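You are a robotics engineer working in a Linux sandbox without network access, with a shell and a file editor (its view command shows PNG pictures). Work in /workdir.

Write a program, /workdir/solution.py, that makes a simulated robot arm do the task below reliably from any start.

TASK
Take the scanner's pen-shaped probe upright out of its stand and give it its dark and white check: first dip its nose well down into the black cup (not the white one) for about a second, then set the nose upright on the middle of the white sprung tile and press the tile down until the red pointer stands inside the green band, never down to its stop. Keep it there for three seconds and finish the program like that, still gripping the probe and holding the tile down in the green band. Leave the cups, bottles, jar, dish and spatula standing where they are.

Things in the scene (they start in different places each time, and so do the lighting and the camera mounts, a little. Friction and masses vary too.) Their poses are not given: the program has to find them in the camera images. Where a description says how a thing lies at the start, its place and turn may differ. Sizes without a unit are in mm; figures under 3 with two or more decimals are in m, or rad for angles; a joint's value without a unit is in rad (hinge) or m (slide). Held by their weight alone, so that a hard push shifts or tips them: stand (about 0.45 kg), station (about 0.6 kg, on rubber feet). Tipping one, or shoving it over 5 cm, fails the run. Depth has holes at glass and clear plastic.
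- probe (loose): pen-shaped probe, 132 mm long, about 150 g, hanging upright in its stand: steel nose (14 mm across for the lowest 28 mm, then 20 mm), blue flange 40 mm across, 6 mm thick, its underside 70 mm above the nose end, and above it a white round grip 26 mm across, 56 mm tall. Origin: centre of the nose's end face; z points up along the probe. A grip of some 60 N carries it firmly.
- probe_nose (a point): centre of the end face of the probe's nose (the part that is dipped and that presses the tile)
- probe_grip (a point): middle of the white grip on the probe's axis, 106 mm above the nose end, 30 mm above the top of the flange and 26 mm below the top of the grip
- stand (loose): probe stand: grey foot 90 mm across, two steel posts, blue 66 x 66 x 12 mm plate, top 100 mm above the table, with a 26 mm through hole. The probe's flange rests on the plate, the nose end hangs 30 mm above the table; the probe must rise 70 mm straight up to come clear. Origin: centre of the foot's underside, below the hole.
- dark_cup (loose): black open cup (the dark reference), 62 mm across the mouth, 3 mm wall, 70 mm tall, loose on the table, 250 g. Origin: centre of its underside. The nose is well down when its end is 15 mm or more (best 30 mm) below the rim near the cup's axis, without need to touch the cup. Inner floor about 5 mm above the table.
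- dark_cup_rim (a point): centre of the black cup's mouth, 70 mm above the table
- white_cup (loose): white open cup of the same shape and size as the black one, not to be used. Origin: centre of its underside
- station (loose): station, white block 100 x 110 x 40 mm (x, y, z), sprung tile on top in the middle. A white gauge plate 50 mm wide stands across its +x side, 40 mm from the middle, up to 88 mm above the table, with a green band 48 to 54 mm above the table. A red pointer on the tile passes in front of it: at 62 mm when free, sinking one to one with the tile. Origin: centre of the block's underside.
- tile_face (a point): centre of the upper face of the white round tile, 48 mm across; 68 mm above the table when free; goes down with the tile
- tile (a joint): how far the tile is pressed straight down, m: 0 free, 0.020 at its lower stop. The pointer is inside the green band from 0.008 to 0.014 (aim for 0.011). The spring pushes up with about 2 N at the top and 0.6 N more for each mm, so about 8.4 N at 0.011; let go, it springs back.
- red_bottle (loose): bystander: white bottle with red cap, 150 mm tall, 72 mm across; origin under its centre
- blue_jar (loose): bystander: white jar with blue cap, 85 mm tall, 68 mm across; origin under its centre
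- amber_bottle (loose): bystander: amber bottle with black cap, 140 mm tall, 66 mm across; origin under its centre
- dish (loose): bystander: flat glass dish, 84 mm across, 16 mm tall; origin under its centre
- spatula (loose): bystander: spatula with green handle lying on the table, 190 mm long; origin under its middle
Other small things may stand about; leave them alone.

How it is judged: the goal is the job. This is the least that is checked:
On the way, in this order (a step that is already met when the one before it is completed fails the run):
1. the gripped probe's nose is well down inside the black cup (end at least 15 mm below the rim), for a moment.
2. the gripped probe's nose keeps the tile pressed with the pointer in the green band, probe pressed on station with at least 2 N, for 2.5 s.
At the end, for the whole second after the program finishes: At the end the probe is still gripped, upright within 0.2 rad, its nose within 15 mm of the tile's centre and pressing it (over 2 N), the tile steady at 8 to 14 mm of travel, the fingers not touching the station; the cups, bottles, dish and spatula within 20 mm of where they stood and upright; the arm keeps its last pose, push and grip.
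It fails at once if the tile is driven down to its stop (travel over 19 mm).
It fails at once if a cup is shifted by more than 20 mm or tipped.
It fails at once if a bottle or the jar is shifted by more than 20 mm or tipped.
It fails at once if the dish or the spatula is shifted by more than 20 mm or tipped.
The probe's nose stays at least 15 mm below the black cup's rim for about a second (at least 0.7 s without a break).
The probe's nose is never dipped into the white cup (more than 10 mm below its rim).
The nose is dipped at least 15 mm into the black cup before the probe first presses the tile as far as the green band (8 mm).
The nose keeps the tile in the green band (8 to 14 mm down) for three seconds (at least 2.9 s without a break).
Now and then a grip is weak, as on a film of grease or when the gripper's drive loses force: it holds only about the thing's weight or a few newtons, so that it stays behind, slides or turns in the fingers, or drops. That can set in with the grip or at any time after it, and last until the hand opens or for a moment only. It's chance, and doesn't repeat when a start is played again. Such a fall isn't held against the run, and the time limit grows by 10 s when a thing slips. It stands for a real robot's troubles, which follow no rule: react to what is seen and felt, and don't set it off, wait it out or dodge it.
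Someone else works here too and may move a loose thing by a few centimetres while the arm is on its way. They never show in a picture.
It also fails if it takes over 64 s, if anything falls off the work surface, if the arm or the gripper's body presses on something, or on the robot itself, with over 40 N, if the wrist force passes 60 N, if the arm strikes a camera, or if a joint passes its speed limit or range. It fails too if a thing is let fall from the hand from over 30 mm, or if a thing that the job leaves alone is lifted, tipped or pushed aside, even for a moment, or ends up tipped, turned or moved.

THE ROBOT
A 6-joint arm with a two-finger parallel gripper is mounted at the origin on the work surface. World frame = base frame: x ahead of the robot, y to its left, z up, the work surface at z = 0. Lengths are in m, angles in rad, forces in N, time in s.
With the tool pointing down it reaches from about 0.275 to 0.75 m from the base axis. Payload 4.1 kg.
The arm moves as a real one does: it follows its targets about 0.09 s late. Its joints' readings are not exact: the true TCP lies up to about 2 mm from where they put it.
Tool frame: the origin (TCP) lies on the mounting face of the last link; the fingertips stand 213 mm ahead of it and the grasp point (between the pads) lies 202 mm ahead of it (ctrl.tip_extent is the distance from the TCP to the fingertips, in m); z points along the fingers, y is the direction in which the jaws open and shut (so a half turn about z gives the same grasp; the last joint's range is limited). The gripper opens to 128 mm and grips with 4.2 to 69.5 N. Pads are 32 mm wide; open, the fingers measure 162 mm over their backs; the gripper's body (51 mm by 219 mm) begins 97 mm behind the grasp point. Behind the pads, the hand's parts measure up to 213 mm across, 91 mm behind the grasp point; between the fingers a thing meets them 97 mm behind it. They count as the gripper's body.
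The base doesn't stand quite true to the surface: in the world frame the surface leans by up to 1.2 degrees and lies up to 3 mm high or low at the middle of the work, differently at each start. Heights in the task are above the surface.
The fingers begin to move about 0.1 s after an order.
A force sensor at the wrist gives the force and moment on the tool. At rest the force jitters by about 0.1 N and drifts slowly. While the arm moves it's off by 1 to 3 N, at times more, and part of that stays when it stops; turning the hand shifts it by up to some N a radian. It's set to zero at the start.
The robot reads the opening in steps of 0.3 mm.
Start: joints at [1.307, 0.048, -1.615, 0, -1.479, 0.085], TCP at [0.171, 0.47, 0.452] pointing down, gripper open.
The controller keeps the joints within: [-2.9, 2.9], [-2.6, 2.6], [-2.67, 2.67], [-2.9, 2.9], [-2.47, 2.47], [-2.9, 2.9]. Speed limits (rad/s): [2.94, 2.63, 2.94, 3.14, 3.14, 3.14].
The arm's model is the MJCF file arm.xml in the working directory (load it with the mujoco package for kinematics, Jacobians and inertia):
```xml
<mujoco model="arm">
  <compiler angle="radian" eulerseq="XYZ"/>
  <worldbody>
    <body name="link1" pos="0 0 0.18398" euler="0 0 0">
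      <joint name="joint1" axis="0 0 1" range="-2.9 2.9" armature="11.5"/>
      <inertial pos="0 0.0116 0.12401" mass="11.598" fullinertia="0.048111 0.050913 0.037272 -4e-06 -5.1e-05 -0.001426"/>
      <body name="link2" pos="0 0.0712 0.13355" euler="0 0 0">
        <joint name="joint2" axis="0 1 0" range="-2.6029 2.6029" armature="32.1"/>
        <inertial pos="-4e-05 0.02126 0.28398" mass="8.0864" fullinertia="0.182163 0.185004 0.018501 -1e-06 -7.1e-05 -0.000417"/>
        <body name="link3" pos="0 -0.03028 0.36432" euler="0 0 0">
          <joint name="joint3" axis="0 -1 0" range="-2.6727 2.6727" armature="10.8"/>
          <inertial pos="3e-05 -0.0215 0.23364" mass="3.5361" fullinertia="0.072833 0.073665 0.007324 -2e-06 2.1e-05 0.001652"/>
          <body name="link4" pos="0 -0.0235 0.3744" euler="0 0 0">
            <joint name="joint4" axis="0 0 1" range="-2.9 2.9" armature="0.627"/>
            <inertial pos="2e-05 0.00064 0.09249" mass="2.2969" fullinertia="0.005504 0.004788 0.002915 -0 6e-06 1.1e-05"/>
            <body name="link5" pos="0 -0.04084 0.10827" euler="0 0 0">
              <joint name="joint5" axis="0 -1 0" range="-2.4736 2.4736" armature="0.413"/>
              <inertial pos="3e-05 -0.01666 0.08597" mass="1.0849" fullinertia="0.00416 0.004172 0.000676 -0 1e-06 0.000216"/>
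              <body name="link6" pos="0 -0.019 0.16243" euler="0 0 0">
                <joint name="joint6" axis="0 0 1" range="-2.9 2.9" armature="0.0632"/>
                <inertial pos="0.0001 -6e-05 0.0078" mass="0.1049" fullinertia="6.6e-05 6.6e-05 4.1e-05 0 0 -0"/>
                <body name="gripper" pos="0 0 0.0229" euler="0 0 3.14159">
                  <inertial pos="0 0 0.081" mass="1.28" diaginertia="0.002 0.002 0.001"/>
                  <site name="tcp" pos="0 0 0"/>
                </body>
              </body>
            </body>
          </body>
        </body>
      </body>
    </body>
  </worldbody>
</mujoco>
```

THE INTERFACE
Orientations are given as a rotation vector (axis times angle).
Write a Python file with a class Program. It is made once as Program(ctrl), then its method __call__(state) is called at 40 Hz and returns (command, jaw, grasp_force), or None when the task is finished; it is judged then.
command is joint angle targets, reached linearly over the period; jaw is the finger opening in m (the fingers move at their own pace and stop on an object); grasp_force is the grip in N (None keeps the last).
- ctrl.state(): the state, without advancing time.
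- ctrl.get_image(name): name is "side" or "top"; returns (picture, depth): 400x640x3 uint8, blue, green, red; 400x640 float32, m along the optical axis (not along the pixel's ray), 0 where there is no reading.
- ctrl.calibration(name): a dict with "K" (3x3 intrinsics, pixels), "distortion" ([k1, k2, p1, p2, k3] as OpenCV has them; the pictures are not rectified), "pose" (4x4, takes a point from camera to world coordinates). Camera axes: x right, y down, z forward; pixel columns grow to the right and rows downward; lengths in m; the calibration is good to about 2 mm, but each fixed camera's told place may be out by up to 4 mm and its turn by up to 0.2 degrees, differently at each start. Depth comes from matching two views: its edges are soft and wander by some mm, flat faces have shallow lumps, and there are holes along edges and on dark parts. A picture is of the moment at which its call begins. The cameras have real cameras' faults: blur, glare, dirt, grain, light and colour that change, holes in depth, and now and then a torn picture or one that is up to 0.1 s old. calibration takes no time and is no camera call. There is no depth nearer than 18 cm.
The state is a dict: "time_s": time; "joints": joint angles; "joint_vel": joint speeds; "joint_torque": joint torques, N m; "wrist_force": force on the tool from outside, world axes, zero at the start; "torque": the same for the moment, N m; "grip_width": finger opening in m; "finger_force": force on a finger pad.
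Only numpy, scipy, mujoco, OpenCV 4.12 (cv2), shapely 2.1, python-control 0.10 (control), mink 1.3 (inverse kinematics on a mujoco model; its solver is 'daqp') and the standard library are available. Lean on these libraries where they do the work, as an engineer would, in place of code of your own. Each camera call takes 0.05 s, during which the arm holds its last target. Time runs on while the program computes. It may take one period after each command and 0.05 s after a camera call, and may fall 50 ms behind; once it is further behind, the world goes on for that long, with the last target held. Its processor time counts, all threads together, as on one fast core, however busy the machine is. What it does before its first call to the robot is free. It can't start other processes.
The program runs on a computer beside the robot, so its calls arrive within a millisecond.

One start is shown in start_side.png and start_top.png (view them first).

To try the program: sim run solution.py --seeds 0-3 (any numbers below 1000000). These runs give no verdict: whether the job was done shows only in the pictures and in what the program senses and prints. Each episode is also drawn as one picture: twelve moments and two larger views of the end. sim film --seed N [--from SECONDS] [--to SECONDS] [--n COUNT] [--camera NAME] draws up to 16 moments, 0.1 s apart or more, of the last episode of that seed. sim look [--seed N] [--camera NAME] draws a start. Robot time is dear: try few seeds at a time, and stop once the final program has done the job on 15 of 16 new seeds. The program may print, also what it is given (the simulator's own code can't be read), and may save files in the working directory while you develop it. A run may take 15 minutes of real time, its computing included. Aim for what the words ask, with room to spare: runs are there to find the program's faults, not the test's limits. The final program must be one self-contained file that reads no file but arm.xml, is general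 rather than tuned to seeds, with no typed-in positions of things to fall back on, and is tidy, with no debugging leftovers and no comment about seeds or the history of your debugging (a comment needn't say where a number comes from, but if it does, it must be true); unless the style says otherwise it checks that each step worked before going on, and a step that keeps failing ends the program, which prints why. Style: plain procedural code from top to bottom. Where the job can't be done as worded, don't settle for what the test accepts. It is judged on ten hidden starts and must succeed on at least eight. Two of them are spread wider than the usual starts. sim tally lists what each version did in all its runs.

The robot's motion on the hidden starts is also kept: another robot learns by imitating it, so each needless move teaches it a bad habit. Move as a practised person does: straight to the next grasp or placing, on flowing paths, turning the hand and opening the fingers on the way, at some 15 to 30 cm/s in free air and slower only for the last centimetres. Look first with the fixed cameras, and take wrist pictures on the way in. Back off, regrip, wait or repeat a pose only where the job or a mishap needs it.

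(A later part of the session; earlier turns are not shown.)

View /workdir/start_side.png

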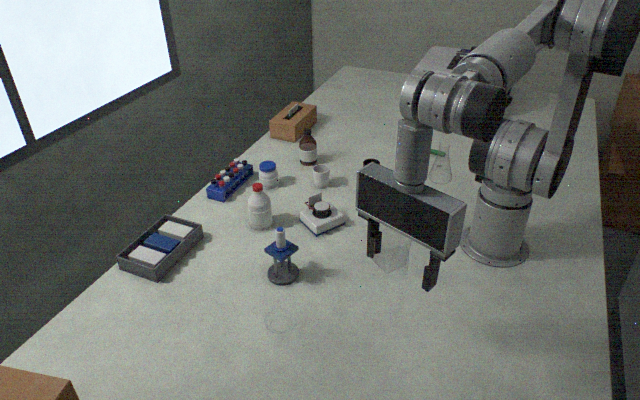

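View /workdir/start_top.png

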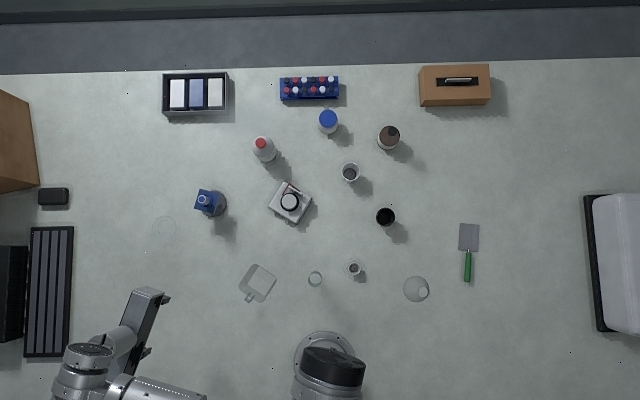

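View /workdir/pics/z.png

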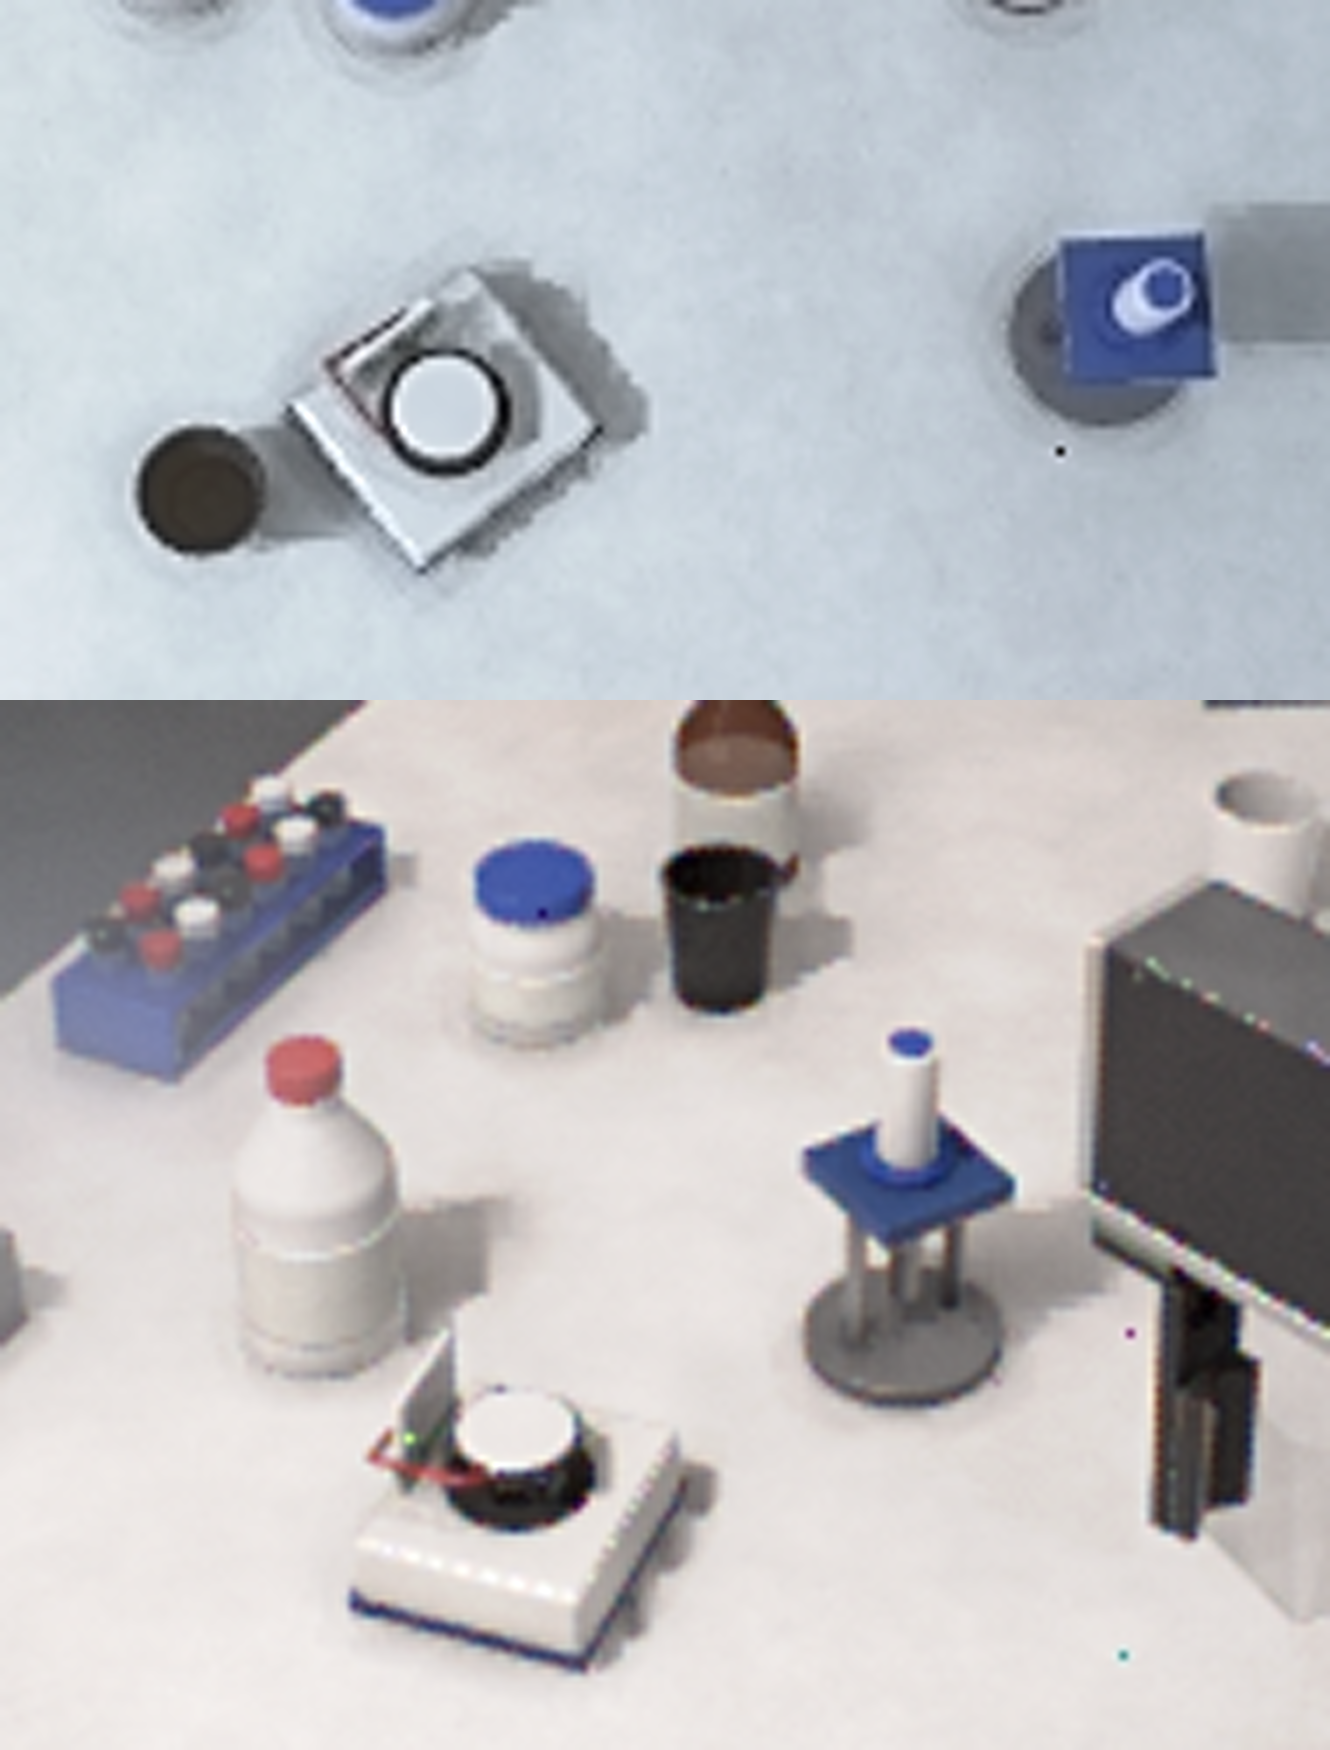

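```bash
cd /workdir; cat > per.py <<'E'
import numpy as np, cv2
from types import SimpleNamespace as NS
cv2.setNumThreads(1)
UP=np.array([0,0,1.])
# (z0, r0, z1, r1, shade)
PROBE=NS(name='probe',z=.150,parts=[(.100,.033,.100,.033,.2),(.106,.013,.162,.013,1.),(.162,.010,.162,.010,.25)],top=(.115,.19),r=.012)
CUP=NS(name='cup',z=.070,parts=[(0,.031,.07,.039,1.),(0,.024,.070,.031,.1)],top=(.012,.075),r=.031)
TILE=NS(name='tile',z=.068,parts=[(.04,.040,.04,.040,.9),(.04,.030,.058,.030,.1),(.058,.025,.066,.025,.1),(.068,.024,.068,.024,1.)],top=(.052,.09),r=.018)
def project(cam,P):
    p=(P-cam.t)@cam.R
    return p[...,:2]/p[...,2:]*cam.f+cam.c
def onplane(cam,uv,z):
    d=cam.R@np.append((uv-cam.c)/cam.f,1)
    return cam.t+d*(z-cam.t[2])/d[2]
A=np.linspace(0,2*np.pi,24,endpoint=False);CIRC=np.c_[np.cos(A),np.sin(A),0*A]
def paint(cam,org,parts,R=np.eye(3)):
    hulls=[project(cam,org+np.r_[CIRC*r0+UP*z0,CIRC*r1+UP*z1]@R.T) for z0,r0,z1,r1,_ in parts]
    al=np.vstack(hulls);lo=np.floor(al.min(0)).astype(int)-1;w,h=np.ceil(al.max(0)).astype(int)+2-lo
    big=np.zeros((h*6,w*6,2),np.float32)
    for q,p in zip(hulls,parts):
        cv2.fillConvexPoly(big,cv2.convexHull(np.round(((q-lo+.5)*6-.5)*16).astype(np.int32)),(p[4],1),shift=4)
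    s=cv2.GaussianBlur(cv2.resize(big,(w,h),interpolation=cv2.INTER_AREA),(0,0),.6)
    return s[...,0]/np.maximum(s[...,1],1e-3),(s[...,1]>.8).astype(np.float32),lo
def match(cam,img,org,parts,reach):
    t,m,lo=paint(cam,org,parts)
    n=int(reach*cam.f/np.linalg.norm(org-cam.t))+2
    a=np.maximum(lo-n,0);b=np.minimum(lo+t.shape[::-1]+n,img.shape[::-1])
    if np.any(b-a<np.array(t.shape[::-1])+2): return 0,np.zeros(2),0
    roi=img[a[1]:b[1],a[0]:b[0]]
    N=m.sum();t=(t-(t*m).sum()/N)*m
    cc=lambda x,k:cv2.matchTemplate(x,k,cv2.TM_CCORR)
    var=np.maximum(cc(roi*roi,m)-cc(roi,m)**2/N,0)+N*.02**2
    num=cc(roi,t)
    s=num/np.sqrt(var*(t*t).sum())
    j,i=np.unravel_index(s[1:-1,1:-1].argmax(),s[1:-1,1:-1].shape);i+=1;j+=1
    sub=lambda l,c,r:np.clip(.5*(l-r)/min(l-2*c+r,-1e-6),-.5,.5)
    return float(s[j,i]),a-lo+[i+sub(*s[j,i-1:i+2]),j+sub(*s[j-1:j+2,i])],num[j,i]/(t*t).sum()
def locate(cam,img,th,xy,reach):
    for r in (reach,.006):
        org=np.append(xy,0)
        s,d,g=match(cam,img,org,th.parts,r)
        xy=onplane(cam,project(cam,org+UP*th.z)+d,th.z)[:2]
    return s,xy,g
def mkcam(cal):
    K=cal['K'];v,u=np.mgrid[:400,:640]
    c=NS(f=K[0,0],c=K[:2,2],R=cal['pose'][:3,:3],t=cal['pose'][:3,3])
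    c.rays=np.dstack([(u-K[0,2])/K[0,0],(v-K[1,2])/K[1,1],np.ones_like(u)]).astype(np.float32)
    return c
def plane(cam,dep):
    P=(cam.rays*dep[...,None])[::4,::4][dep[::4,::4]>0]@cam.R.T+cam.t
    q=P[(P[:,0]>.15)&(P[:,0]<.8)&(abs(P[:,1])<.5)];A=np.c_[q[:,0]-.5,q[:,1],np.ones(len(q))];c=np.zeros(3)
    for t in(.03,.012,.008,.008):
        k=abs(q[:,2]-A@c)<t;c=np.linalg.lstsq(A[k],q[k,2],rcond=None)[0]
    return c
E
cat > t1.py <<'E'
from per import *
import pickle,glob,time
from scipy.spatial.transform import Rotation as Ro
np.set_printoptions(precision=1,suppress=True,linewidth=200)
for k,f in enumerate(sorted(glob.glob('data/cap*'))):
    d=pickle.load(open(f,'rb'));C={n:mkcam(d[n+'_cal']) for n in('top','side')}
    pl={n:plane(C[n],d[n][0][1]) for n in C};c=(pl['top']+pl['side'])/2
    nrm=np.array([-c[0],-c[1],1]);R=Ro.align_vectors([nrm],[UP])[0].as_matrix();o=np.array([0,0,c[2]*.3-.5*c[0]])
    for cam in C.values(): cam.R=R.T@cam.R;cam.t=R.T@(cam.t-o)
    I={n:d[n][0][0][...,2].astype(np.float32)/255 for n in C}
    cam=C['top'];dep=d['top'][0][1];H=np.where(dep>0,dep*(cam.rays@cam.R[2])+cam.t[2],np.nan)
    t0=time.time()
    for th in(PROBE,CUP,TILE):
        L=[]
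        for x in np.arange(.3,.76,.11):
            for y in np.arange(-.44,.45,.11):
                s,xy,g=locate(cam,I['top'],th,np.array([x,y]),.06)
                uv=np.round(project(cam,np.append(xy,th.z)+np.r_[CIRC*th.r,CIRC*th.r*.7])).astype(int)
                h=np.nanpercentile(H[uv[:,1],uv[:,0]],70)
                if all(np.linalg.norm(xy-l[1])>.01 for l in L):L.append((s,xy,g,h))
        L.sort(key=lambda l:-l[0])
        ok=[l for l in L if th.top[0]<l[3]<th.top[1]]
        b=ok[0]
        s,xy,g=locate(C['side'],I['side'],th,b[1],.06)
        print(k,th.name,'%.2f g%.2f h%.0f'%(b[0],b[2],b[3]*1e3),b[1]*1e3,'| 2nd',['%.2f g%.2f h%.0f'%(l[0],l[2],l[3]*1e3) for l in ok[1:2]],'rej',['%.2f h%.0f'%(l[0],l[3]*1e3) for l in L if not th.top[0]<l[3]<th.top[1]][:1],'| side %.2f'%s,(xy-b[1])*1e3)
print(time.time()-t0)
E
python t1.py 2>/dev/null
```

```text
0 probe 0.79 g0.52 h155 [692.8  12. ] | 2nd ['0.55 g0.18 h127'] rej ['0.47 h72'] | side 0.98 [-6.9 -2.3]
0 cup 0.80 g0.25 h36 [410.4 253. ] | 2nd ['0.53 g0.23 h13'] rej ['0.75 h79'] | side 0.92 [-6.9  1. ]
0 tile 0.88 g0.77 h73 [ 516.7 -179.2] | 2nd [] rej ['0.55 h4'] | side 0.78 [-3.7  0.7]
1 probe 0.85 g0.28 h153 [393.1 383.1] | 2nd ['0.50 g0.12 h119'] rej ['0.52 h65'] | side 0.96 [ 2.4 -9.5]
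1 cup 0.93 g0.53 h24 [ 501.4 -210.8] | 2nd ['0.59 g0.18 h24'] rej ['0.76 h81'] | side 0.71 [ 2.1 -7.7]
1 tile 0.90 g0.76 h66 [ 531.7 -325.1] | 2nd [] rej ['0.53 h5'] | side 0.91 [ 1.6 -7.4]
2 probe 0.71 g0.43 h144 [523.2  84.3] | 2nd [] rej ['0.52 h-2'] | side 0.89 [ 0.3 -1.3]
2 cup 0.89 g0.38 h73 [776.9  43.1] | 2nd ['0.89 g0.49 h28'] rej ['0.68 h-3'] | side 0.42 [-17.  106.6]
2 tile 0.86 g0.66 h64 [393.6 272.6] | 2nd [] rej ['0.58 h-4'] | side 0.90 [-1.   3.6]
3 probe 0.90 g0.64 h148 [ 556.2 -282.2] | 2nd ['0.40 g0.14 h121'] rej ['0.52 h6'] | side 0.98 [2.1 1.3]
3 cup 0.72 g0.46 h26 [477.8 147. ] | 2nd ['0.61 g0.24 h26'] rej ['0.77 h84'] | side 0.89 [3.7 2.9]
3 tile 0.88 g0.84 h73 [518.2  35.4] | 2nd [] rej ['0.57 h6'] | side 0.87 [0.9 2.6]
4 probe 0.90 g0.58 h149 [606.1 247.2] | 2nd [] rej ['0.47 h103'] | side 0.87 [2.5 0.9]
4 cup 0.74 g0.43 h27 [ 677.1 -150.8] | 2nd ['0.54 g0.21 h34'] rej ['0.83 h85'] | side 0.89 [2.3 8. ]
4 tile 0.87 g0.53 h68 [469.8 187.5] | 2nd [] rej ['0.49 h100'] | side 0.90 [3.  5.2]
5 probe 0.74 g0.49 h153 [478.5 157. ] | 2nd [] rej ['0.53 h3'] | side 0.94 [2.1 3.2]
5 cup 0.87 g0.49 h31 [680.5 -64.9] | 2nd ['0.54 g0.20 h28'] rej ['0.85 h81'] | side 0.89 [-0.7  6.5]
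5 tile 0.83 g0.69 h69 [562.7 345.6] | 2nd [] rej ['0.42 h2'] | side 0.95 [0.1 6.7]
6 probe 0.82 g0.40 h143 [ 535.8 -152.4] | 2nd [] rej ['0.49 h69'] | side 0.86 [-1.7 -6.7]
6 cup 0.93 g0.43 h34 [604.4 104.1] | 2nd ['0.61 g0.26 h31'] rej ['0.78 h75'] | side 0.93 [-2.7 -4.2]
6 tile 0.89 g0.53 h67 [405.4 329.2] | 2nd [] rej ['0.49 h96'] | side 0.92 [-2.7 -2.7]
7 probe 0.72 g0.39 h150 [598.6  -9.1] | 2nd [] rej ['0.52 h69'] | side 0.88 [4.2 1.2]
7 cup 0.90 g0.59 h26 [530.8 226.5] | 2nd ['0.60 g0.18 h74'] rej ['0.87 h76'] | side 0.80 [5.  2.3]
7 tile 0.87 g0.63 h65 [ 484.2 -385. ] | 2nd [] rej ['0.57 h-1'] | side 0.88 [5.9 3.2]
8 probe 0.85 g0.50 h151 [ 654.  -131.9] | 2nd ['0.47 g0.14 h118'] rej ['0.49 h73'] | side 0.90 [ 1.7 -2.8]
8 cup 0.95 g0.50 h40 [523.5  39.3] | 2nd ['0.63 g0.18 h14'] rej ['0.85 h86'] | side 0.89 [2.9 2. ]
8 tile 0.90 g0.61 h74 [526.8 336. ] | 2nd [] rej ['0.49 h113'] | side 0.91 [4.1 2.6]
9 probe 0.74 g0.64 h146 [538.9 211.3] | 2nd [] rej ['0.45 h2'] | side 0.96 [-7.1  8.9]
9 cup 0.87 g0.85 h37 [660.1 158.2] | 2nd ['0.54 g0.32 h32'] rej ['0.84 h77'] | side 0.94 [-8.6 14.4]
9 tile 0.90 g1.02 h65 [479.8 -43.1] | 2nd [] rej ['0.48 h2'] | side 0.93 [-5.1 14.8]
10 probe 0.77 g0.58 h139 [ 494.  -202.7] | 2nd [] rej ['0.44 h66'] | side 0.91 [8.5 4. ]
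10 cup 0.93 g0.73 h23 [466.2 228.4] | 2nd ['0.58 g0.34 h19'] rej ['0.82 h77'] | side 0.91 [7.3 4.2]
10 tile 0.71 g0.45 h66 [ 390.4 -364.8] | 2nd [] rej ['0.53 h100'] | side 0.77 [ 99.8 -92.9]
11 probe 0.39 g0.16 h159 [457.1 303.7] | 2nd [] rej ['0.48 h75'] | side 0.93 [-4.3 -4.1]
11 cup 0.91 g0.47 h28 [466.9 132.2] | 2nd ['0.57 g0.22 h32'] rej ['0.87 h82'] | side 0.92 [-6.   1.4]
11 tile 0.91 g0.59 h75 [ 330.  -296.4] | 2nd [] rej ['0.54 h9'] | side 0.31 [-74.   17.4]
12 probe 0.71 g0.50 h150 [613.8 -61.6] | 2nd [] rej ['0.55 h115'] | side 0.77 [40.4  4.3]
12 cup 0.88 g0.54 h32 [520.1 408.3] | 2nd ['0.54 g0.28 h27'] rej ['0.82 h81'] | side 0.91 [0.3 2.5]
12 tile 0.90 g0.83 h67 [671.4  78.4] | 2nd [] rej ['0.47 h-0'] | side 0.91 [3.9 4.3]
13 probe 0.84 g0.73 h150 [484.5  13.7] | 2nd ['0.48 g0.16 h116'] rej ['0.53 h3'] | side 0.96 [-2.1  3.4]
13 cup 0.94 g0.65 h25 [641.  -83.2] | 2nd ['0.63 g0.25 h23'] rej ['0.82 h78'] | side 0.89 [-2.7  8.7]
13 tile 0.90 g0.82 h72 [ 602.3 -188.2] | 2nd [] rej ['0.55 h2'] | side 0.84 [-1.7  8.1]
14 probe 0.76 g0.39 h143 [667.9  96.3] | 2nd [] rej ['0.53 h63'] | side 0.71 [ 33.2 -95.2]
14 cup 0.90 g0.51 h25 [577.4 273. ] | 2nd ['0.61 g0.26 h30'] rej ['0.88 h78'] | side 0.89 [-4.   4.9]
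14 tile 0.87 g0.65 h60 [ 581.2 -283.5] | 2nd [] rej ['0.51 h1'] | side 0.90 [-3.7  5.6]
15 probe 0.79 g0.51 h146 [474.7  34.9] | 2nd [] rej ['0.50 h68'] | side 0.84 [ 5.  -8.9]
15 cup 0.82 g0.46 h33 [ 677.5 -131.6] | 2nd ['0.41 g0.16 h25'] rej ['0.90 h77'] | side 0.85 [4.7 0.3]
15 tile 0.80 g0.67 h67 [ 557.7 -189.2] | 2nd [] rej ['0.54 h-1'] | side 0.89 [4.6 0.1]
0.16794085502624512
```

```bash
cd /workdir; cat > t2.py <<'E'
from per import *
import pickle,glob
P=[(693,12),(393,383),(523,84),(556,-282),(606,247),(478,157),(536,-152),(599,-9),(654,-132),(539,211),(494,-203),(457,304),(614,-62),(484,14),(668,96),(475,35)]
rows=[[],[],[],[]]
for k,f in enumerate(sorted(glob.glob('data/cap*'))):
    d=pickle.load(open(f,'rb'))
    for j,n in enumerate(('top','side')):
        u,v=project(mkcam(d[n+'_cal']),np.r_[P[k],110]/1e3).astype(int)
        im=d[n][0][0][v-25:v+25,u-20:u+20]
        rows[k//8*2+j].append(cv2.resize(im,None,fx=5,fy=5,interpolation=cv2.INTER_NEAREST))
cv2.imwrite('pics/z.png',np.vstack([np.hstack(r) for r in rows]))
E
python t2.py
```

View /workdir/pics/z.png

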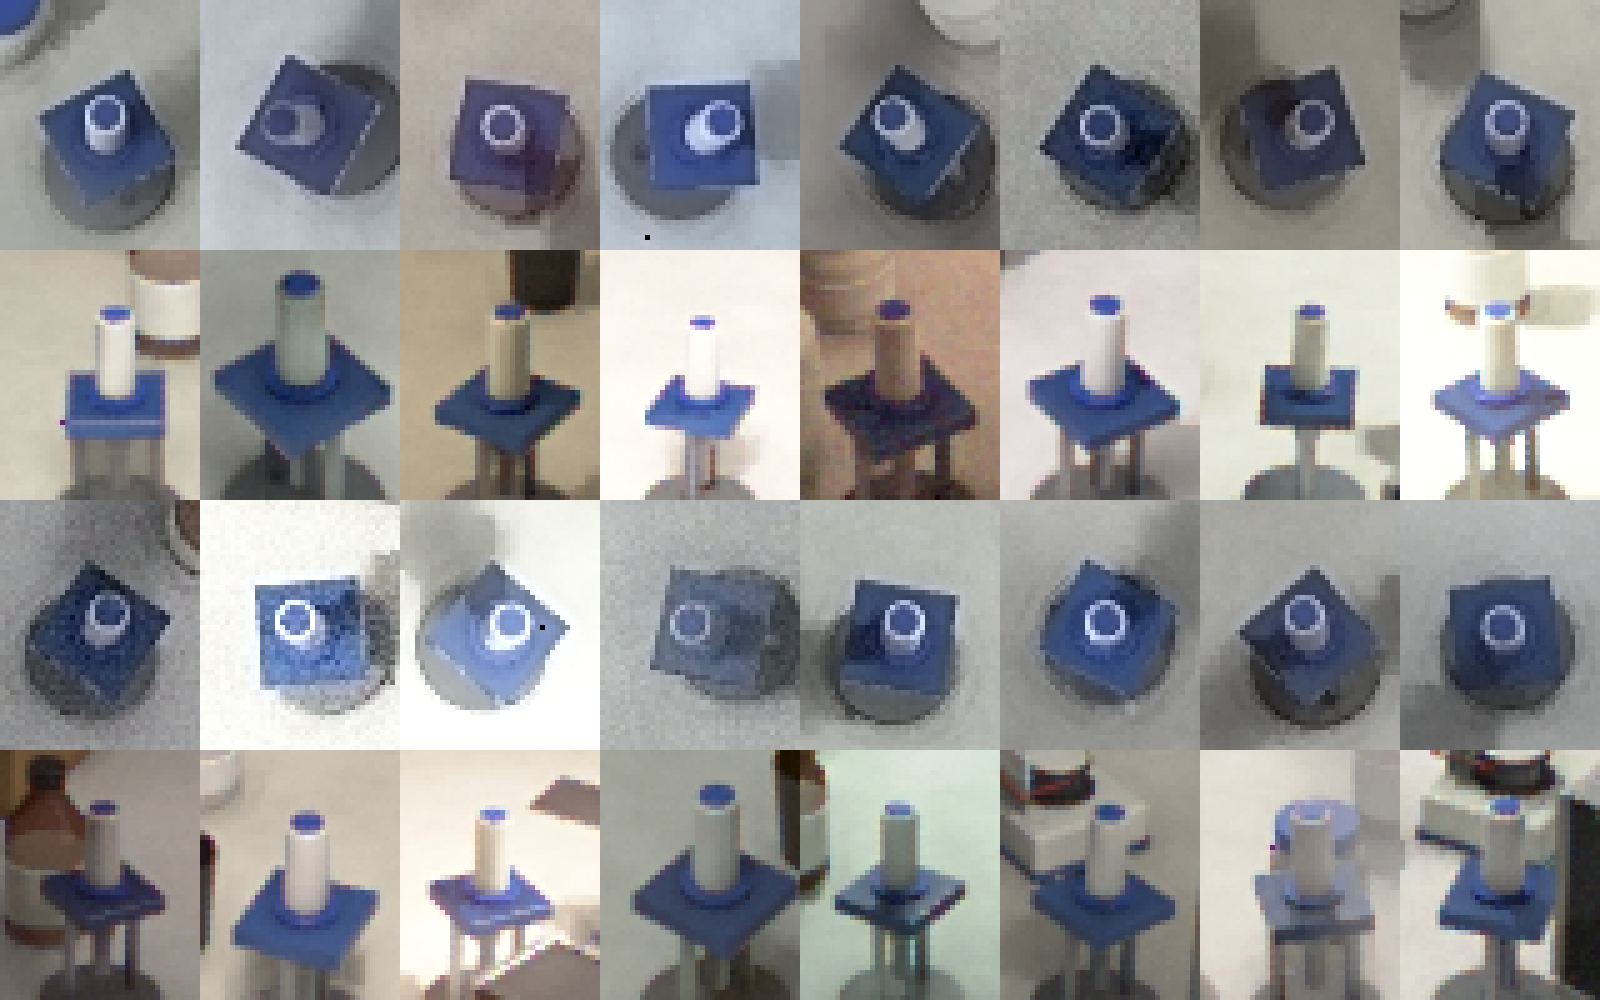

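```bash
cd /workdir; cat > solution.py <<'E'
"""Dark and white check of the scanner's probe."""
from types import SimpleNamespace as Record

import cv2
import mujoco
import numpy as np
from scipy.spatial.transform import Rotation

cv2.setNumThreads(1)
norm = np.linalg.norm

PERIOD = 0.025
UP = np.array([0.0, 0.0, 1.0])
GRASP_AHEAD = 0.202
ANGLES = np.linspace(0, 2 * np.pi, 24, endpoint=False)
CIRCLE = np.c_[np.cos(ANGLES), np.sin(ANGLES), 0 * ANGLES]

def ring(z, radius):
    return CIRCLE * radius + UP * z
def cone(z0, r0, z1, r1):
    return np.r_[ring(z0, r0), ring(z1, r1)]
def stand_parts(yaw):
    a = yaw + np.arange(4) * np.pi / 2
    square = np.c_[np.cos(a), np.sin(a), 0 * a] * 0.033 * np.sqrt(2)
    return [(cone(0.085, 0.055, 0.1, 0.055), 0), (np.r_[square + UP * 0.088, square + UP * 0.1], 1),
            (cone(0.106, 0.013, 0.162, 0.013), 0), (ring(0.162, 0.010), 1)]
CUP_PARTS = [(cone(0, 0.031, 0.07, 0.038), 1), (cone(0, 0.024, 0.07, 0.031), 0)]
TILE_PARTS = [(ring(0.04, 0.04), 0.9), (cone(0.04, 0.03, 0.058, 0.03), 0.1),
              (cone(0.058, 0.025, 0.066, 0.025), 0.1), (ring(0.068, 0.024), 1)]

def make_camera(calibration):
    K, pose = calibration["K"], calibration["pose"]
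    v, u = np.mgrid[:400, :640]
    rays = np.dstack([(u - K[0, 2]) / K[0, 0], (v - K[1, 2]) / K[1, 1], np.ones_like(u)])
    return Record(f=K[0, 0], c=K[:2, 2], R=pose[:3, :3], t=pose[:3, 3], rays=rays.astype(np.float32))
def project(cam, points):
    p = (points - cam.t) @ cam.R
    return p[..., :2] / p[..., 2:] * cam.f + cam.c
def at_height(cam, pixel, z):
    ray = cam.R @ np.append((pixel - cam.c) / cam.f, 1)
    return cam.t + ray * (z - cam.t[2]) / ray[2]
def fit_table(cam, depth):
    d = depth[::4, ::4]
    p = (cam.rays[::4, ::4] * d[..., None])[d > 0] @ cam.R.T + cam.t
    p = p[(abs(p[:, 0] - 0.48) < 0.32) & (abs(p[:, 1]) < 0.5)]
    A = np.c_[p[:, 0] - 0.5, p[:, 1], np.ones(len(p))]
    plane = np.zeros(3)
    for band in (0.03, 0.012, 0.008, 0.008):
        near = abs(p[:, 2] - A @ plane) < band
        plane = np.linalg.lstsq(A[near], p[near, 2], rcond=None)[0]
    return plane
def make_view(cam, picture, depth):
    b, g, r = cv2.split(picture.astype(np.float32) / 255)
    return Record(cam=cam, light=cv2.max(b, g), blue=(b - r) / (b + r + 0.3),
                  height=np.where(depth > 0, depth * cam.rise + np.float32(cam.t[2]), np.float32(np.nan)))
def paint(cam, origin, parts):
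    outlines = [project(cam, origin + points) for points, _ in parts]
    every = np.vstack(outlines)
    corner = np.floor(every.min(0)).astype(int) - 1
    w, h = np.ceil(every.max(0)).astype(int) + 2 - corner
    fine = np.zeros((h * 6, w * 6, 2), np.float32)
    for outline, (_, shade) in zip(outlines, parts):
        hull = cv2.convexHull(np.round(((outline - corner + 0.5) * 6 - 0.5) * 16).astype(np.int32))
        cv2.fillConvexPoly(fine, hull, (shade, 1), shift=4)
    soft = cv2.GaussianBlur(cv2.resize(fine, (w, h), interpolation=cv2.INTER_AREA), (0, 0), 0.6)
    return soft[..., 0] / np.maximum(soft[..., 1], 1e-3), (soft[..., 1] > 0.8).astype(np.float32), corner
def correlate(image, kernel):
    return cv2.matchTemplate(image, kernel, cv2.TM_CCORR)
def match(view, thing, parts, origin, reach):
    cam = view.cam
    shades, mask, corner = paint(cam, origin, parts)
    size = np.array(mask.shape[::-1])
    margin = int(reach * cam.f / norm(origin - cam.t)) + 2
    lo, hi = np.maximum(corner - margin, 0), np.minimum(corner + size + margin, (640, 400))
    if np.any(hi - lo < size + 2):
        return 0.0, np.zeros(2), 1.0
    window = np.s_[lo[1]:hi[1], lo[0]:hi[0]]
    image, height, n = getattr(view, thing.channel)[window], view.height[window], mask.sum()
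    shades = (shades - (shades * mask).sum() / n) * mask
    spread = np.maximum(correlate(image * image, mask) - correlate(image, mask) ** 2 / n, 0) + n * thing.grain ** 2
    score = correlate(image, shades) / np.sqrt(spread * (shades * shades).sum())
    u, v = np.round(project(cam, origin + UP * thing.z) - corner).astype(int)
    wrong = cv2.blur(((height < thing.heights[0]) | (height > thing.heights[1])).astype(np.float32), (thing.patch,) * 2)
    gated = np.where(wrong[v:v + score.shape[0], u:u + score.shape[1]] < thing.most, score, 0)[1:-1, 1:-1]
    j, i = np.add(np.unravel_index(gated.argmax(), gated.shape), 1)
    between = [np.clip(0.5 * (a - c) / min(a - 2 * b + c, -1e-6), -0.5, 0.5)
               for a, b, c in (score[j, i - 1:i + 2], score[j - 1:j + 2, i])]
    hidden = ((height[j:j + size[1], i:i + size[0]] > 0.18) * mask).sum() / n
    return float(gated.max()), lo - corner + (i, j) + between, hidden
def locate(view, thing, parts, xy, reach):
    for r in (reach, 0.004):
        origin = np.append(xy, 0)
        score, shift, hidden = match(view, thing, parts, origin, r)
        xy = at_height(view.cam, project(view.cam, origin + UP * thing.z) + shift, thing.z)[:2]
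    return score, xy, hidden
def make_things():
    return (Record(name="probe", channel="blue", grain=0.02, z=0.11, heights=(0.097, 0.18), patch=9, most=0.6,
                   shapes=[stand_parts(a) for a in np.radians(np.arange(0, 90, 10))]),
            Record(name="cup", channel="light", grain=0.05, z=0.06, heights=(-0.02, 0.07), patch=9, most=0.3, shapes=[CUP_PARTS]),
            Record(name="tile", channel="light", grain=0.03, z=0.068, heights=(0.045, 0.095), patch=7, most=0.4, shapes=[TILE_PARTS]))
def search(view, thing):
    found = []
    for x in np.arange(0.28, 0.8, 0.16):
        for y in np.arange(-0.48, 0.5, 0.16):
            for parts in thing.shapes[::5]:
                found.append(locate(view, thing, parts, np.array([x, y]), 0.085))
    found.sort(key=lambda f: -f[0])
    best = max(((*locate(view, thing, p, found[0][1], 0.01), p) for p in thing.shapes), key=lambda f: f[0])
    thing.xy, thing.parts = best[1], best[3]
    return best[0], found
def setup(cals, shots):
    cams = {n: make_camera(cals[n]) for n in cals}
    sx, sy, z = np.mean([fit_table(cams[n], shots[n][1]) for n in cams], 0)
    R = Rotation.from_rotvec([sy, -sx, 0]).as_matrix()
    o = UP * (0.3 * z - 0.5 * sx)
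    for cam in cams.values():
        cam.R, cam.t = R.T @ cam.R, R.T @ (cam.t - o)
        cam.rise = cam.rays @ cam.R[2].astype(np.float32)
    return cams, R, o

def hand_frame(yaw, pitch):
    return Rotation.from_euler("ZYX", [yaw - np.pi / 2, pitch, np.pi]).as_matrix() 
def forward(rob, q):
    rob.data.qpos[:] = q
    mujoco.mj_kinematics(rob.model, rob.data)
    R = rob.data.site_xmat[0].reshape(3, 3)
    return rob.data.site_xpos[0] + R[:, 2] * GRASP_AHEAD, R
def inverse(rob, pose, q):
    p, R = rob.table_R @ pose[:3] + rob.table_o, rob.table_R @ hand_frame(*pose[3:])
    J = np.zeros((6, 6)); q = q.copy()
    for _ in range(20):
        p1, R1 = forward(rob, q)
        error = np.r_[p - p1, Rotation.from_matrix(R @ R1.T).as_rotvec()]
        if norm(error) < 1e-5: break
        mujoco.mj_comPos(rob.model, rob.data)
        mujoco.mj_jac(rob.model, rob.data, J[:3], J[3:], p1, rob.model.nbody - 1)
        q += J.T @ np.linalg.solve(J @ J.T + 1e-5 * np.eye(6), error)
    return q
def progress(t, duration, ramp):
    t = min(max(t, 0), duration)
    def eased(x):
        return x - ramp / 2 if x > ramp else 0.5 * (x - ramp / np.pi * np.sin(np.pi * x / ramp))
    s = eased(min(t, duration - t)) / (duration - ramp)
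    return s if t < duration / 2 else 1 - s
def planned(rob, t):
    return rob.origin + sum(m.step * progress(t - m.start, m.duration, m.ramp) for m in rob.moves)
def add(rob, step, start, speed=0.3, ramp=0.35):
    step = np.r_[step, np.zeros(5 - len(step))]
    duration = max(norm(step[:3]) / speed, abs(step[3:]).max() / 1.0, ramp) + ramp
    rob.moves.append(Record(step=step, start=start, duration=duration, ramp=ramp))
    return start + duration
def tick(rob):
    rob.clock = rob.ctrl.state()["time_s"] + PERIOD - rob.t0
    rob.q = inverse(rob, planned(rob, rob.clock), rob.q)
    rob.state = yield rob.q, rob.jaw, 60.0
def until(rob, t, cams=()):
    k = 0
    while rob.clock < t:
        yield from tick(rob)
        k += 1
        if cams and k % 6 == 0:
            rob.ctrl.get_image(cams[k // 6 % len(cams)])
def job(ctrl, rob):
    names = ("top", "side")
    shots = {n: ctrl.get_image(n) for n in names}
    cams, rob.table_R, rob.table_o = setup({n: ctrl.calibration(n) for n in names}, shots)
    view = make_view(cams["top"], *shots["top"])
    probe, cup, tile = things = make_things()
    for t in things:
        print(t.name, search(view, t)[0], t.xy)
    rob.q = ctrl.state()["joints"].copy(); rob.t0 = ctrl.state()["time_s"]; rob.clock = 0
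    p, R = forward(rob, rob.q); R = rob.table_R.T @ R
    rob.origin = np.r_[rob.table_R.T @ (p - rob.table_o), np.arctan2(R[1, 1], R[0, 1]), 0]
    print(rob.origin, R, hand_frame(*rob.origin[3:]), rob.t0)
    rob.jaw = 0.08; rob.moves = []
    goal = lambda: planned(rob, 1e9)
    d = probe.xy - cams["side"].t[:2]
    yaw = np.arctan2(d[1], d[0]) + np.pi / 2
    yaw = (yaw - goal()[3] + np.pi / 2) % np.pi - np.pi / 2
    e = add(rob, np.r_[probe.xy - goal()[:2], 0.21 - goal()[2], yaw], 0)
    e = add(rob, [0, 0, 0.126 - 0.21], e - 0.3, 0.15)
    yield from until(rob, e + 0.1, names)
    ctrl.get_image("side")
    rob.jaw = 0
    yield from until(rob, rob.clock + 1.0)
    ctrl.get_image("side")
    e = add(rob, [0, 0, 0.1], rob.clock, 0.2)
    e = add(rob, cup.xy - goal()[:2], e - 0.15)
    e = add(rob, [0, 0, -0.09], e - 0.25, 0.15)
    yield from until(rob, e + 0.9, ("side", "side", "top"))
    e = add(rob, [0, 0, 0.09], rob.clock, 0.2)
    e = add(rob, tile.xy - goal()[:2], e - 0.25)
    e = add(rob, [0, 0, -0.05], e - 0.25, 0.15)
    yield from until(rob, e, ("side", "side", "top"))
    yield from until(rob, e + 0.3)
    f0 = rob.state["wrist_force"][2]
    for i in range(200):
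        if rob.state["wrist_force"][2] - f0 > 7.5: break
        rob.origin[2] -= 0.015 * PERIOD
        yield from tick(rob)
    yield from until(rob, rob.clock + 3.3, ("side",))

class Program:
    def __init__(self, ctrl):
        model = mujoco.MjModel.from_xml_path("arm.xml")
        self.steps = job(ctrl, Record(ctrl=ctrl, model=model, data=mujoco.MjData(model)))
        self.started = False
    def __call__(self, state):
        try:
            command = self.steps.send(state if self.started else None)
        except StopIteration:
            return None
        self.started = True
        return command
E
cat > mkdev.sh <<'E'
#!/bin/bash
# dev copy = solution + recorder
cat solution.py - > dev.py <<'X'

import pickle as _pk
_P = Program
class _Spy:
    def __init__(s, c, log): s.c, s.log, s.tip_extent = c, log, c.tip_extent
    def state(s): return s.c.state()
    def calibration(s, n): return s.c.calibration(n)
    def get_image(s, n):
        st = s.c.state(); r = s.c.get_image(n); s.log['img'].append((n, st, r[0], r[1])); return r
class Program:
    def __init__(s, ctrl):
        s.log = dict(img=[], st=[], cmd=[], cal={n: ctrl.calibration(n) for n in ('top', 'side')})
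        s.p = _P(_Spy(ctrl, s.log))
    def __call__(s, st):
        try: r = s.p(st)
        except Exception:
            import traceback; print(traceback.format_exc()); r = None
        if r is None:
            name = 'data/log_%05d.pkl' % (abs(s.log['cal']['top']['pose'][0, 3]) * 1e7 % 1e5)
            print('LOG', name, 'end %.2f' % st['time_s']); _pk.dump(s.log, open(name, 'wb'))
        else:
            s.log['st'].append(st); s.log['cmd'].append((s.p and np.array(r[0]), r[1], r[2]))
        return r
X
E
chmod +x mkdev.sh; df -h . | tail -1
cat > t1.py <<'E'
from solution import *
import pickle,glob,time
np.set_printoptions(precision=1,suppress=True,linewidth=200)
for k,f in enumerate(sorted(glob.glob('data/cap*'))):
    d=pickle.load(open(f,'rb'));N=('top','side')
    cams,R,o=setup({n:d[n+'_cal'] for n in N},{n:d[n][0] for n in N})
    V={n:make_view(cams[n],*d[n][0]) for n in N}
    t0=time.time();out=[]
    for th in make_things():
        s,F=search(V['top'],th)
        sec=[f for f in F if norm(f[1]-th.xy)>.03][0]
        s2,xy,h=locate(V['side'],th,th.parts,th.xy,.06)
        out.append('%s %.2f (2nd %.2f) %s side %.2f h%.2f %s'%(th.name,s,sec[0],(th.xy*1e3).astype(int),s2,h,(xy-th.xy)*1e3))
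    print(k,' | '.join(out))
print(time.time()-t0)
E
python t1.py
```

```text
/dev/vda        252G  2.3G   79G   3% /
0 probe 0.92 (2nd 0.25) [691  11] side 0.91 h0.00 [-6.9  0.4] | cup 0.71 (2nd 0.47) [410 253] side 0.90 h0.00 [-6.7  0.5] | tile 0.88 (2nd 0.36) [ 516 -179] side 0.77 h0.15 [-3.2  0.6]
1 probe 0.89 (2nd 0.22) [393 383] side 0.92 h0.00 [  2.5 -10.1] | cup 0.91 (2nd 0.54) [ 501 -210] side 0.68 h0.14 [ 2.1 -8.3] | tile 0.89 (2nd 0.41) [ 531 -324] side 0.93 h0.00 [ 2.1 -7.8]
2 probe 0.88 (2nd 0.13) [522  83] side 0.91 h0.00 [0.6 0.1] | cup 0.88 (2nd 0.55) [ 618 -190] side 0.88 h0.00 [-0.1  0.7] | tile 0.87 (2nd 0.52) [393 272] side 0.91 h0.00 [-0.6  3.8]
3 probe 0.93 (2nd 0.24) [ 555 -282] side 0.90 h0.00 [3.7 2.2] | cup 0.91 (2nd 0.56) [480 146] side 0.90 h0.00 [0.7 2.8] | tile 0.88 (2nd 0.36) [518  35] side 0.91 h0.00 [1.2 2.3]
4 probe 0.92 (2nd 0.23) [605 246] side 0.87 h0.00 [3.9 1.5] | cup 0.88 (2nd 0.61) [ 675 -148] side 0.85 h0.00 [2.9 6.3] | tile 0.87 (2nd 0.48) [469 187] side 0.90 h0.00 [3.1 5. ]
5 probe 0.91 (2nd 0.20) [477 156] side 0.90 h0.00 [2.2 3. ] | cup 0.85 (2nd 0.54) [680 -64] side 0.85 h0.00 [-0.3  6.1] | tile 0.82 (2nd 0.35) [562 345] side 0.95 h0.00 [0.3 6.5]
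6 probe 0.87 (2nd 0.14) [ 535 -151] side 0.84 h0.00 [ 0.6 -9.9] | cup 0.90 (2nd 0.57) [604 103] side 0.91 h0.00 [-2.8 -3.9] | tile 0.88 (2nd 0.45) [405 329] side 0.93 h0.00 [-2.5 -2.8]
7 probe 0.91 (2nd 0.23) [597  -9] side 0.83 h0.00 [ 5.9 -1.3] | cup 0.88 (2nd 0.57) [530 226] side 0.79 h0.00 [4.8 2. ] | tile 0.87 (2nd 0.59) [ 484 -384] side 0.89 h0.08 [6.8 3.3]
8 probe 0.91 (2nd 0.23) [ 652 -131] side 0.83 h0.00 [ 3.9 -4.4] | cup 0.91 (2nd 0.57) [523  39] side 0.83 h0.00 [3.  1.8] | tile 0.90 (2nd 0.46) [526 335] side 0.92 h0.00 [3.9 2.6]
9 probe 0.91 (2nd 0.23) [538 210] side 0.94 h0.00 [-6.3 11.1] | cup 0.86 (2nd 0.54) [660 158] side 0.93 h0.00 [-8.8 14.2] | tile 0.90 (2nd 0.36) [479 -43] side 0.93 h0.02 [-5.1 15.5]
10 probe 0.89 (2nd 0.21) [ 493 -201] side 0.83 h0.00 [10.2  0.1] | cup 0.91 (2nd 0.59) [466 228] side 0.89 h0.00 [7.3 3.9] | tile 0.71 (2nd 0.55) [ 390 -364] side 0.76 h0.00 [100.7 -93.2]
11 probe 0.80 (2nd 0.24) [456 301] side 0.90 h0.00 [-3.8 -1.7] | cup 0.89 (2nd 0.53) [466 132] side 0.89 h0.00 [-6.   1.3] | tile 0.90 (2nd 0.35) [ 330 -296] side 0.00 h0.49 [-62.9  30.1]
12 probe 0.91 (2nd 0.22) [612 -60] side 0.80 h0.00 [ 6.4 -0.4] | cup 0.85 (2nd 0.65) [520 408] side 0.89 h0.00 [0.1 2.5] | tile 0.89 (2nd 0.45) [671  78] side 0.93 h0.00 [3.3 5. ]
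13 probe 0.94 (2nd 0.24) [483  12] side 0.92 h0.00 [-0.3  3.7] | cup 0.91 (2nd 0.56) [640 -83] side 0.86 h0.00 [-2.9  8.9] | tile 0.90 (2nd 0.36) [ 602 -188] side 0.81 h0.00 [-0.7  9.4]
14 probe 0.87 (2nd 0.06) [666  96] side 0.77 h0.00 [-4.1  2. ] | cup 0.88 (2nd 0.59) [577 273] side 0.87 h0.00 [-4.4  4.8] | tile 0.88 (2nd 0.52) [ 581 -283] side 0.85 h0.00 [-5.9  4.5]
15 probe 0.92 (2nd 0.22) [473  34] side 0.88 h0.11 [ 6.  -4.9] | cup 0.78 (2nd 0.61) [ 677 -131] side 0.83 h0.00 [4.1 0.4] | tile 0.80 (2nd 0.54) [ 557 -189] side 0.91 h0.00 [ 5.  -0.7]
0.15510272979736328
```

```bash
cd /workdir; ./mkdev.sh; sim run dev.py --seeds 0-3; ls pics
```

```text
seed 0: stopped at 0.33 s: joint 6 passed its speed limit (0.33 s, 0.19 s of it while the program computed)
  peaks (forces smoothed over 0.04 s; joint_speed as a share of its limit): {'wrist_N': 0.29, 'joint_speed': 1.42}
  printed:
    probe 0.9171623587608337 [0.69195852 0.01139647]
    cup 0.7116544246673584 [0.41055065 0.25354687]
    tile 0.8783667683601379 [ 0.51679499 -0.17914958]
    [ 0.17006894  0.47290317  0.24373626 -0.34874634  0.        ] [[ 0.34177365  0.93977757  0.00298284]
     [ 0.93971744 -0.34171105 -0.01283306]
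     [-0.01104096  0.00718903 -0.9999132 ]] [[-3.41719880e-01 -9.39801853e-01 -1.15092533e-16]
     [-9.39801853e-01  3.41719880e-01  4.18486157e-17]
     [ 0.00000000e+00  1.22464680e-16 -1.00000000e+00]] 0.2917
seed 1: stopped at 0.33 s: joint 6 passed its speed limit (0.33 s, 0.19 s of it while the program computed)
  peaks (forces smoothed over 0.04 s; joint_speed as a share of its limit): {'wrist_N': 0.2, 'joint_speed': 1.42}
  printed:
    probe 0.8904749751091003 [0.39329715 0.38333795]
    cup 0.9110188484191895 [ 0.50157884 -0.21084559]
    tile 0.8931379318237305 [ 0.53175895 -0.32495234]
    [ 0.16641725  0.46899115  0.24458976 -0.34885828  0.        ] [[ 3.41718822e-01  9.39641310e-01  1.73912330e-02]
     [ 9.39779564e-01 -3.41780608e-01  6.21704611e-04]
     [ 6.52816553e-03  1.61314772e-02 -9.99848568e-01]] [[-3.41825086e-01 -9.39763593e-01 -1.15087848e-16]
     [-9.39763593e-01  3.41825086e-01  4.18614998e-17]
     [ 0.00000000e+00  1.22464680e-16 -1.00000000e+00]] 0.2917
seed 2: stopped at 0.33 s: joint 6 passed its speed limit (0.33 s, 0.19 s of it while the program computed)
  peaks (forces smoothed over 0.04 s; joint_speed as a share of its limit): {'wrist_N': 0.44, 'joint_speed': 1.42}
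  printed:
    probe 0.9148013591766357 [0.47755501 0.15622546]
    cup 0.8450972437858582 [ 0.68045037 -0.06474167]
    tile 0.8247478604316711 [0.56264358 0.34552556]
    [ 0.17264201  0.4738159   0.2460072  -0.34880017  0.        ] [[ 0.34169423  0.93978262 -0.00732696]
     [ 0.93964318 -0.34177017 -0.01624309]
     [-0.01776911 -0.00133456 -0.99984123]] [[-3.41770472e-01 -9.39783456e-01 -1.15090280e-16]
     [-9.39783456e-01  3.41770472e-01  4.18548114e-17]
     [ 0.00000000e+00  1.22464680e-16 -1.00000000e+00]] 0.2917
seed 3: stopped at 0.35 s: joint 6 passed its speed limit (0.35 s, 0.21 s of it while the program computed)
  peaks (forces smoothed over 0.04 s; joint_speed as a share of its limit): {'wrist_N': 0.24, 'joint_speed': 1.42}
  printed:
    probe 0.8755614757537842 [0.52191154 0.08390828]
    cup 0.8761436939239502 [ 0.61835169 -0.19038746]
    tile 0.8672869205474854 [0.39360579 0.27272761]
    [ 0.17532923  0.47005791  0.25509318 -0.3488866   0.        ] [[ 0.34168503  0.93963704 -0.01826416]
     [ 0.93976054 -0.34180918 -0.00407652]
     [-0.01007331 -0.01577105 -0.99982489]] [[-3.41851694e-01 -9.39753914e-01 -1.15086662e-16]
     [-9.39753914e-01  3.41851694e-01  4.18647583e-17]
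     [ 0.00000000e+00  1.22464680e-16 -1.00000000e+00]] 0.3083
4 run
d.png
side0.png
side8.png
top0.png
top8.png
z.png
```

```bash
cd /workdir; python - <<'E'
s=open('solution.py').read()
s=s.replace("[yaw - np.pi / 2, pitch","[yaw + np.pi / 2, pitch")
s=s.replace("yield rob.q, rob.jaw","yield rob.q + rob.res * (1 - progress(rob.clock, 1, .5)), rob.jaw")
s=s.replace("    print(rob.origin, R, hand_frame(*rob.origin[3:]), rob.t0)\n","    rob.res = rob.q - inverse(rob, rob.origin, rob.q); print(rob.res); assert norm(rob.res) < .1\n")
open('solution.py','w').write(s)
E
./mkdev.sh; sim run dev.py --seeds 0-3; ls pics . 
```

```text
seed 0: stopped at 16.52 s: the program stopped with an error, or used up its computing time (16.52 s, 0.19 s of it while the program computed)
  peaks (forces smoothed over 0.04 s; joint_speed as a share of its limit): {'wrist_N': 6.44, 'joint_speed': 0.45}
  printed:
    Traceback (most recent call last):
      File "/workdir/dev.py", line 234, in __call__
        print('LOG', name, 'end %.2f' % st['time_s']); _pk.dump(s.log, open(name, 'wb'))
                                                       ~~~~~~~~^^^^^^^^^^^^^^^^^^^^^^^^^
    OSError: [Errno 27] File too large
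    probe 0.9171623587608337 [0.69195852 0.01139647]
    cup 0.7116544246673584 [0.41055065 0.25354687]
    tile 0.8783667683601379 [ 0.51679499 -0.17914958]
    [ 0.00488559  0.01171579  0.01137842 -0.00631507 -0.01124088  0.00553874]
    LOG data/log_61778.pkl end 16.52
seed 1: stopped at 14.63 s: the program stopped with an error, or used up its computing time (14.63 s, 0.18 s of it while the program computed)
  peaks (forces smoothed over 0.04 s; joint_speed as a share of its limit): {'wrist_N': 6.56, 'joint_speed': 0.67}
  printed:
    Traceback (most recent call last):
      File "/workdir/dev.py", line 234, in __call__
        print('LOG', name, 'end %.2f' % st['time_s']); _pk.dump(s.log, open(name, 'wb'))
                                                       ~~~~~~~~^^^^^^^^^^^^^^^^^^^^^^^^^
    OSError: [Errno 27] File too large
    probe 0.8904749751091003 [0.39329715 0.38333795]
    cup 0.9110188484191895 [ 0.50157884 -0.21084559]
    tile 0.8931379318237305 [ 0.53175895 -0.32495234]
    [ 0.01288612 -0.00706327 -0.00927071 -0.01660436  0.00757138  0.01427526]
    LOG data/log_78805.pkl end 14.63
seed 2: stopped at 15.28 s: the program stopped with an error, or used up its computing time (15.28 s, 0.18 s of it while the program computed)
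  peaks (forces smoothed over 0.04 s; joint_speed as a share of its limit): {'wrist_N': 5.86, 'joint_speed': 0.52}; upsets: ['station was moved 19 mm at 10.0 s']
  printed:
    Traceback (most recent call last):
      File "/workdir/dev.py", line 234, in __call__
        print('LOG', name, 'end %.2f' % st['time_s']); _pk.dump(s.log, open(name, 'wb'))
                                                       ~~~~~~~~^^^^^^^^^^^^^^^^^^^^^^^^^
    OSError: [Errno 27] File too large
    probe 0.9148013591766357 [0.47755501 0.15622546]
    cup 0.8450972437858582 [ 0.68045037 -0.06474167]
    tile 0.8247478604316711 [0.56264358 0.34552556]
    [-0.00223486  0.01889143  0.01993217  0.00289207 -0.01862731 -0.00254029]
    LOG data/log_44571.pkl end 15.28
seed 3: stopped at 15.86 s: the program stopped with an error, or used up its computing time (15.86 s, 0.18 s of it while the program computed)
  peaks (forces smoothed over 0.04 s; joint_speed as a share of its limit): {'wrist_N': 6.23, 'joint_speed': 0.5}; upsets: ['station was moved 25 mm at 0.9 s']
  printed:
    Traceback (most recent call last):
      File "/workdir/dev.py", line 234, in __call__
        print('LOG', name, 'end %.2f' % st['time_s']); _pk.dump(s.log, open(name, 'wb'))
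                                                       ~~~~~~~~^^^^^^^^^^^^^^^^^^^^^^^^^
    OSError: [Errno 27] File too large
    probe 0.8755614757537842 [0.52191154 0.08390828]
    cup 0.8761436939239502 [ 0.61835169 -0.19038746]
    tile 0.8672869205474854 [0.39360579 0.27272761]
    [-0.01295716  0.01059699  0.01315051  0.0167495  -0.01102521 -0.01468626]
    LOG data/log_08236.pkl end 15.86
seed 0 drawn, picture: /workdir/pics/film_24_0.png
seed 1 drawn, picture: /workdir/pics/film_24_1.png
seed 2 drawn, picture: /workdir/pics/film_24_2.png
seed 3 drawn, picture: /workdir/pics/film_24_3.png
4 run
.:
arm.xml
cap.py
data
dev.py
mkdev.sh
per.py
pics
solution.py
start_side.png
start_top.png
t1.py
t2.py
v.py
v2.py
v3.py

pics:
d.png
film_24_0.png
film_24_1.png
film_24_2.png
film_24_3.png
side0.png
side8.png
top0.png
top8.png
z.png
```

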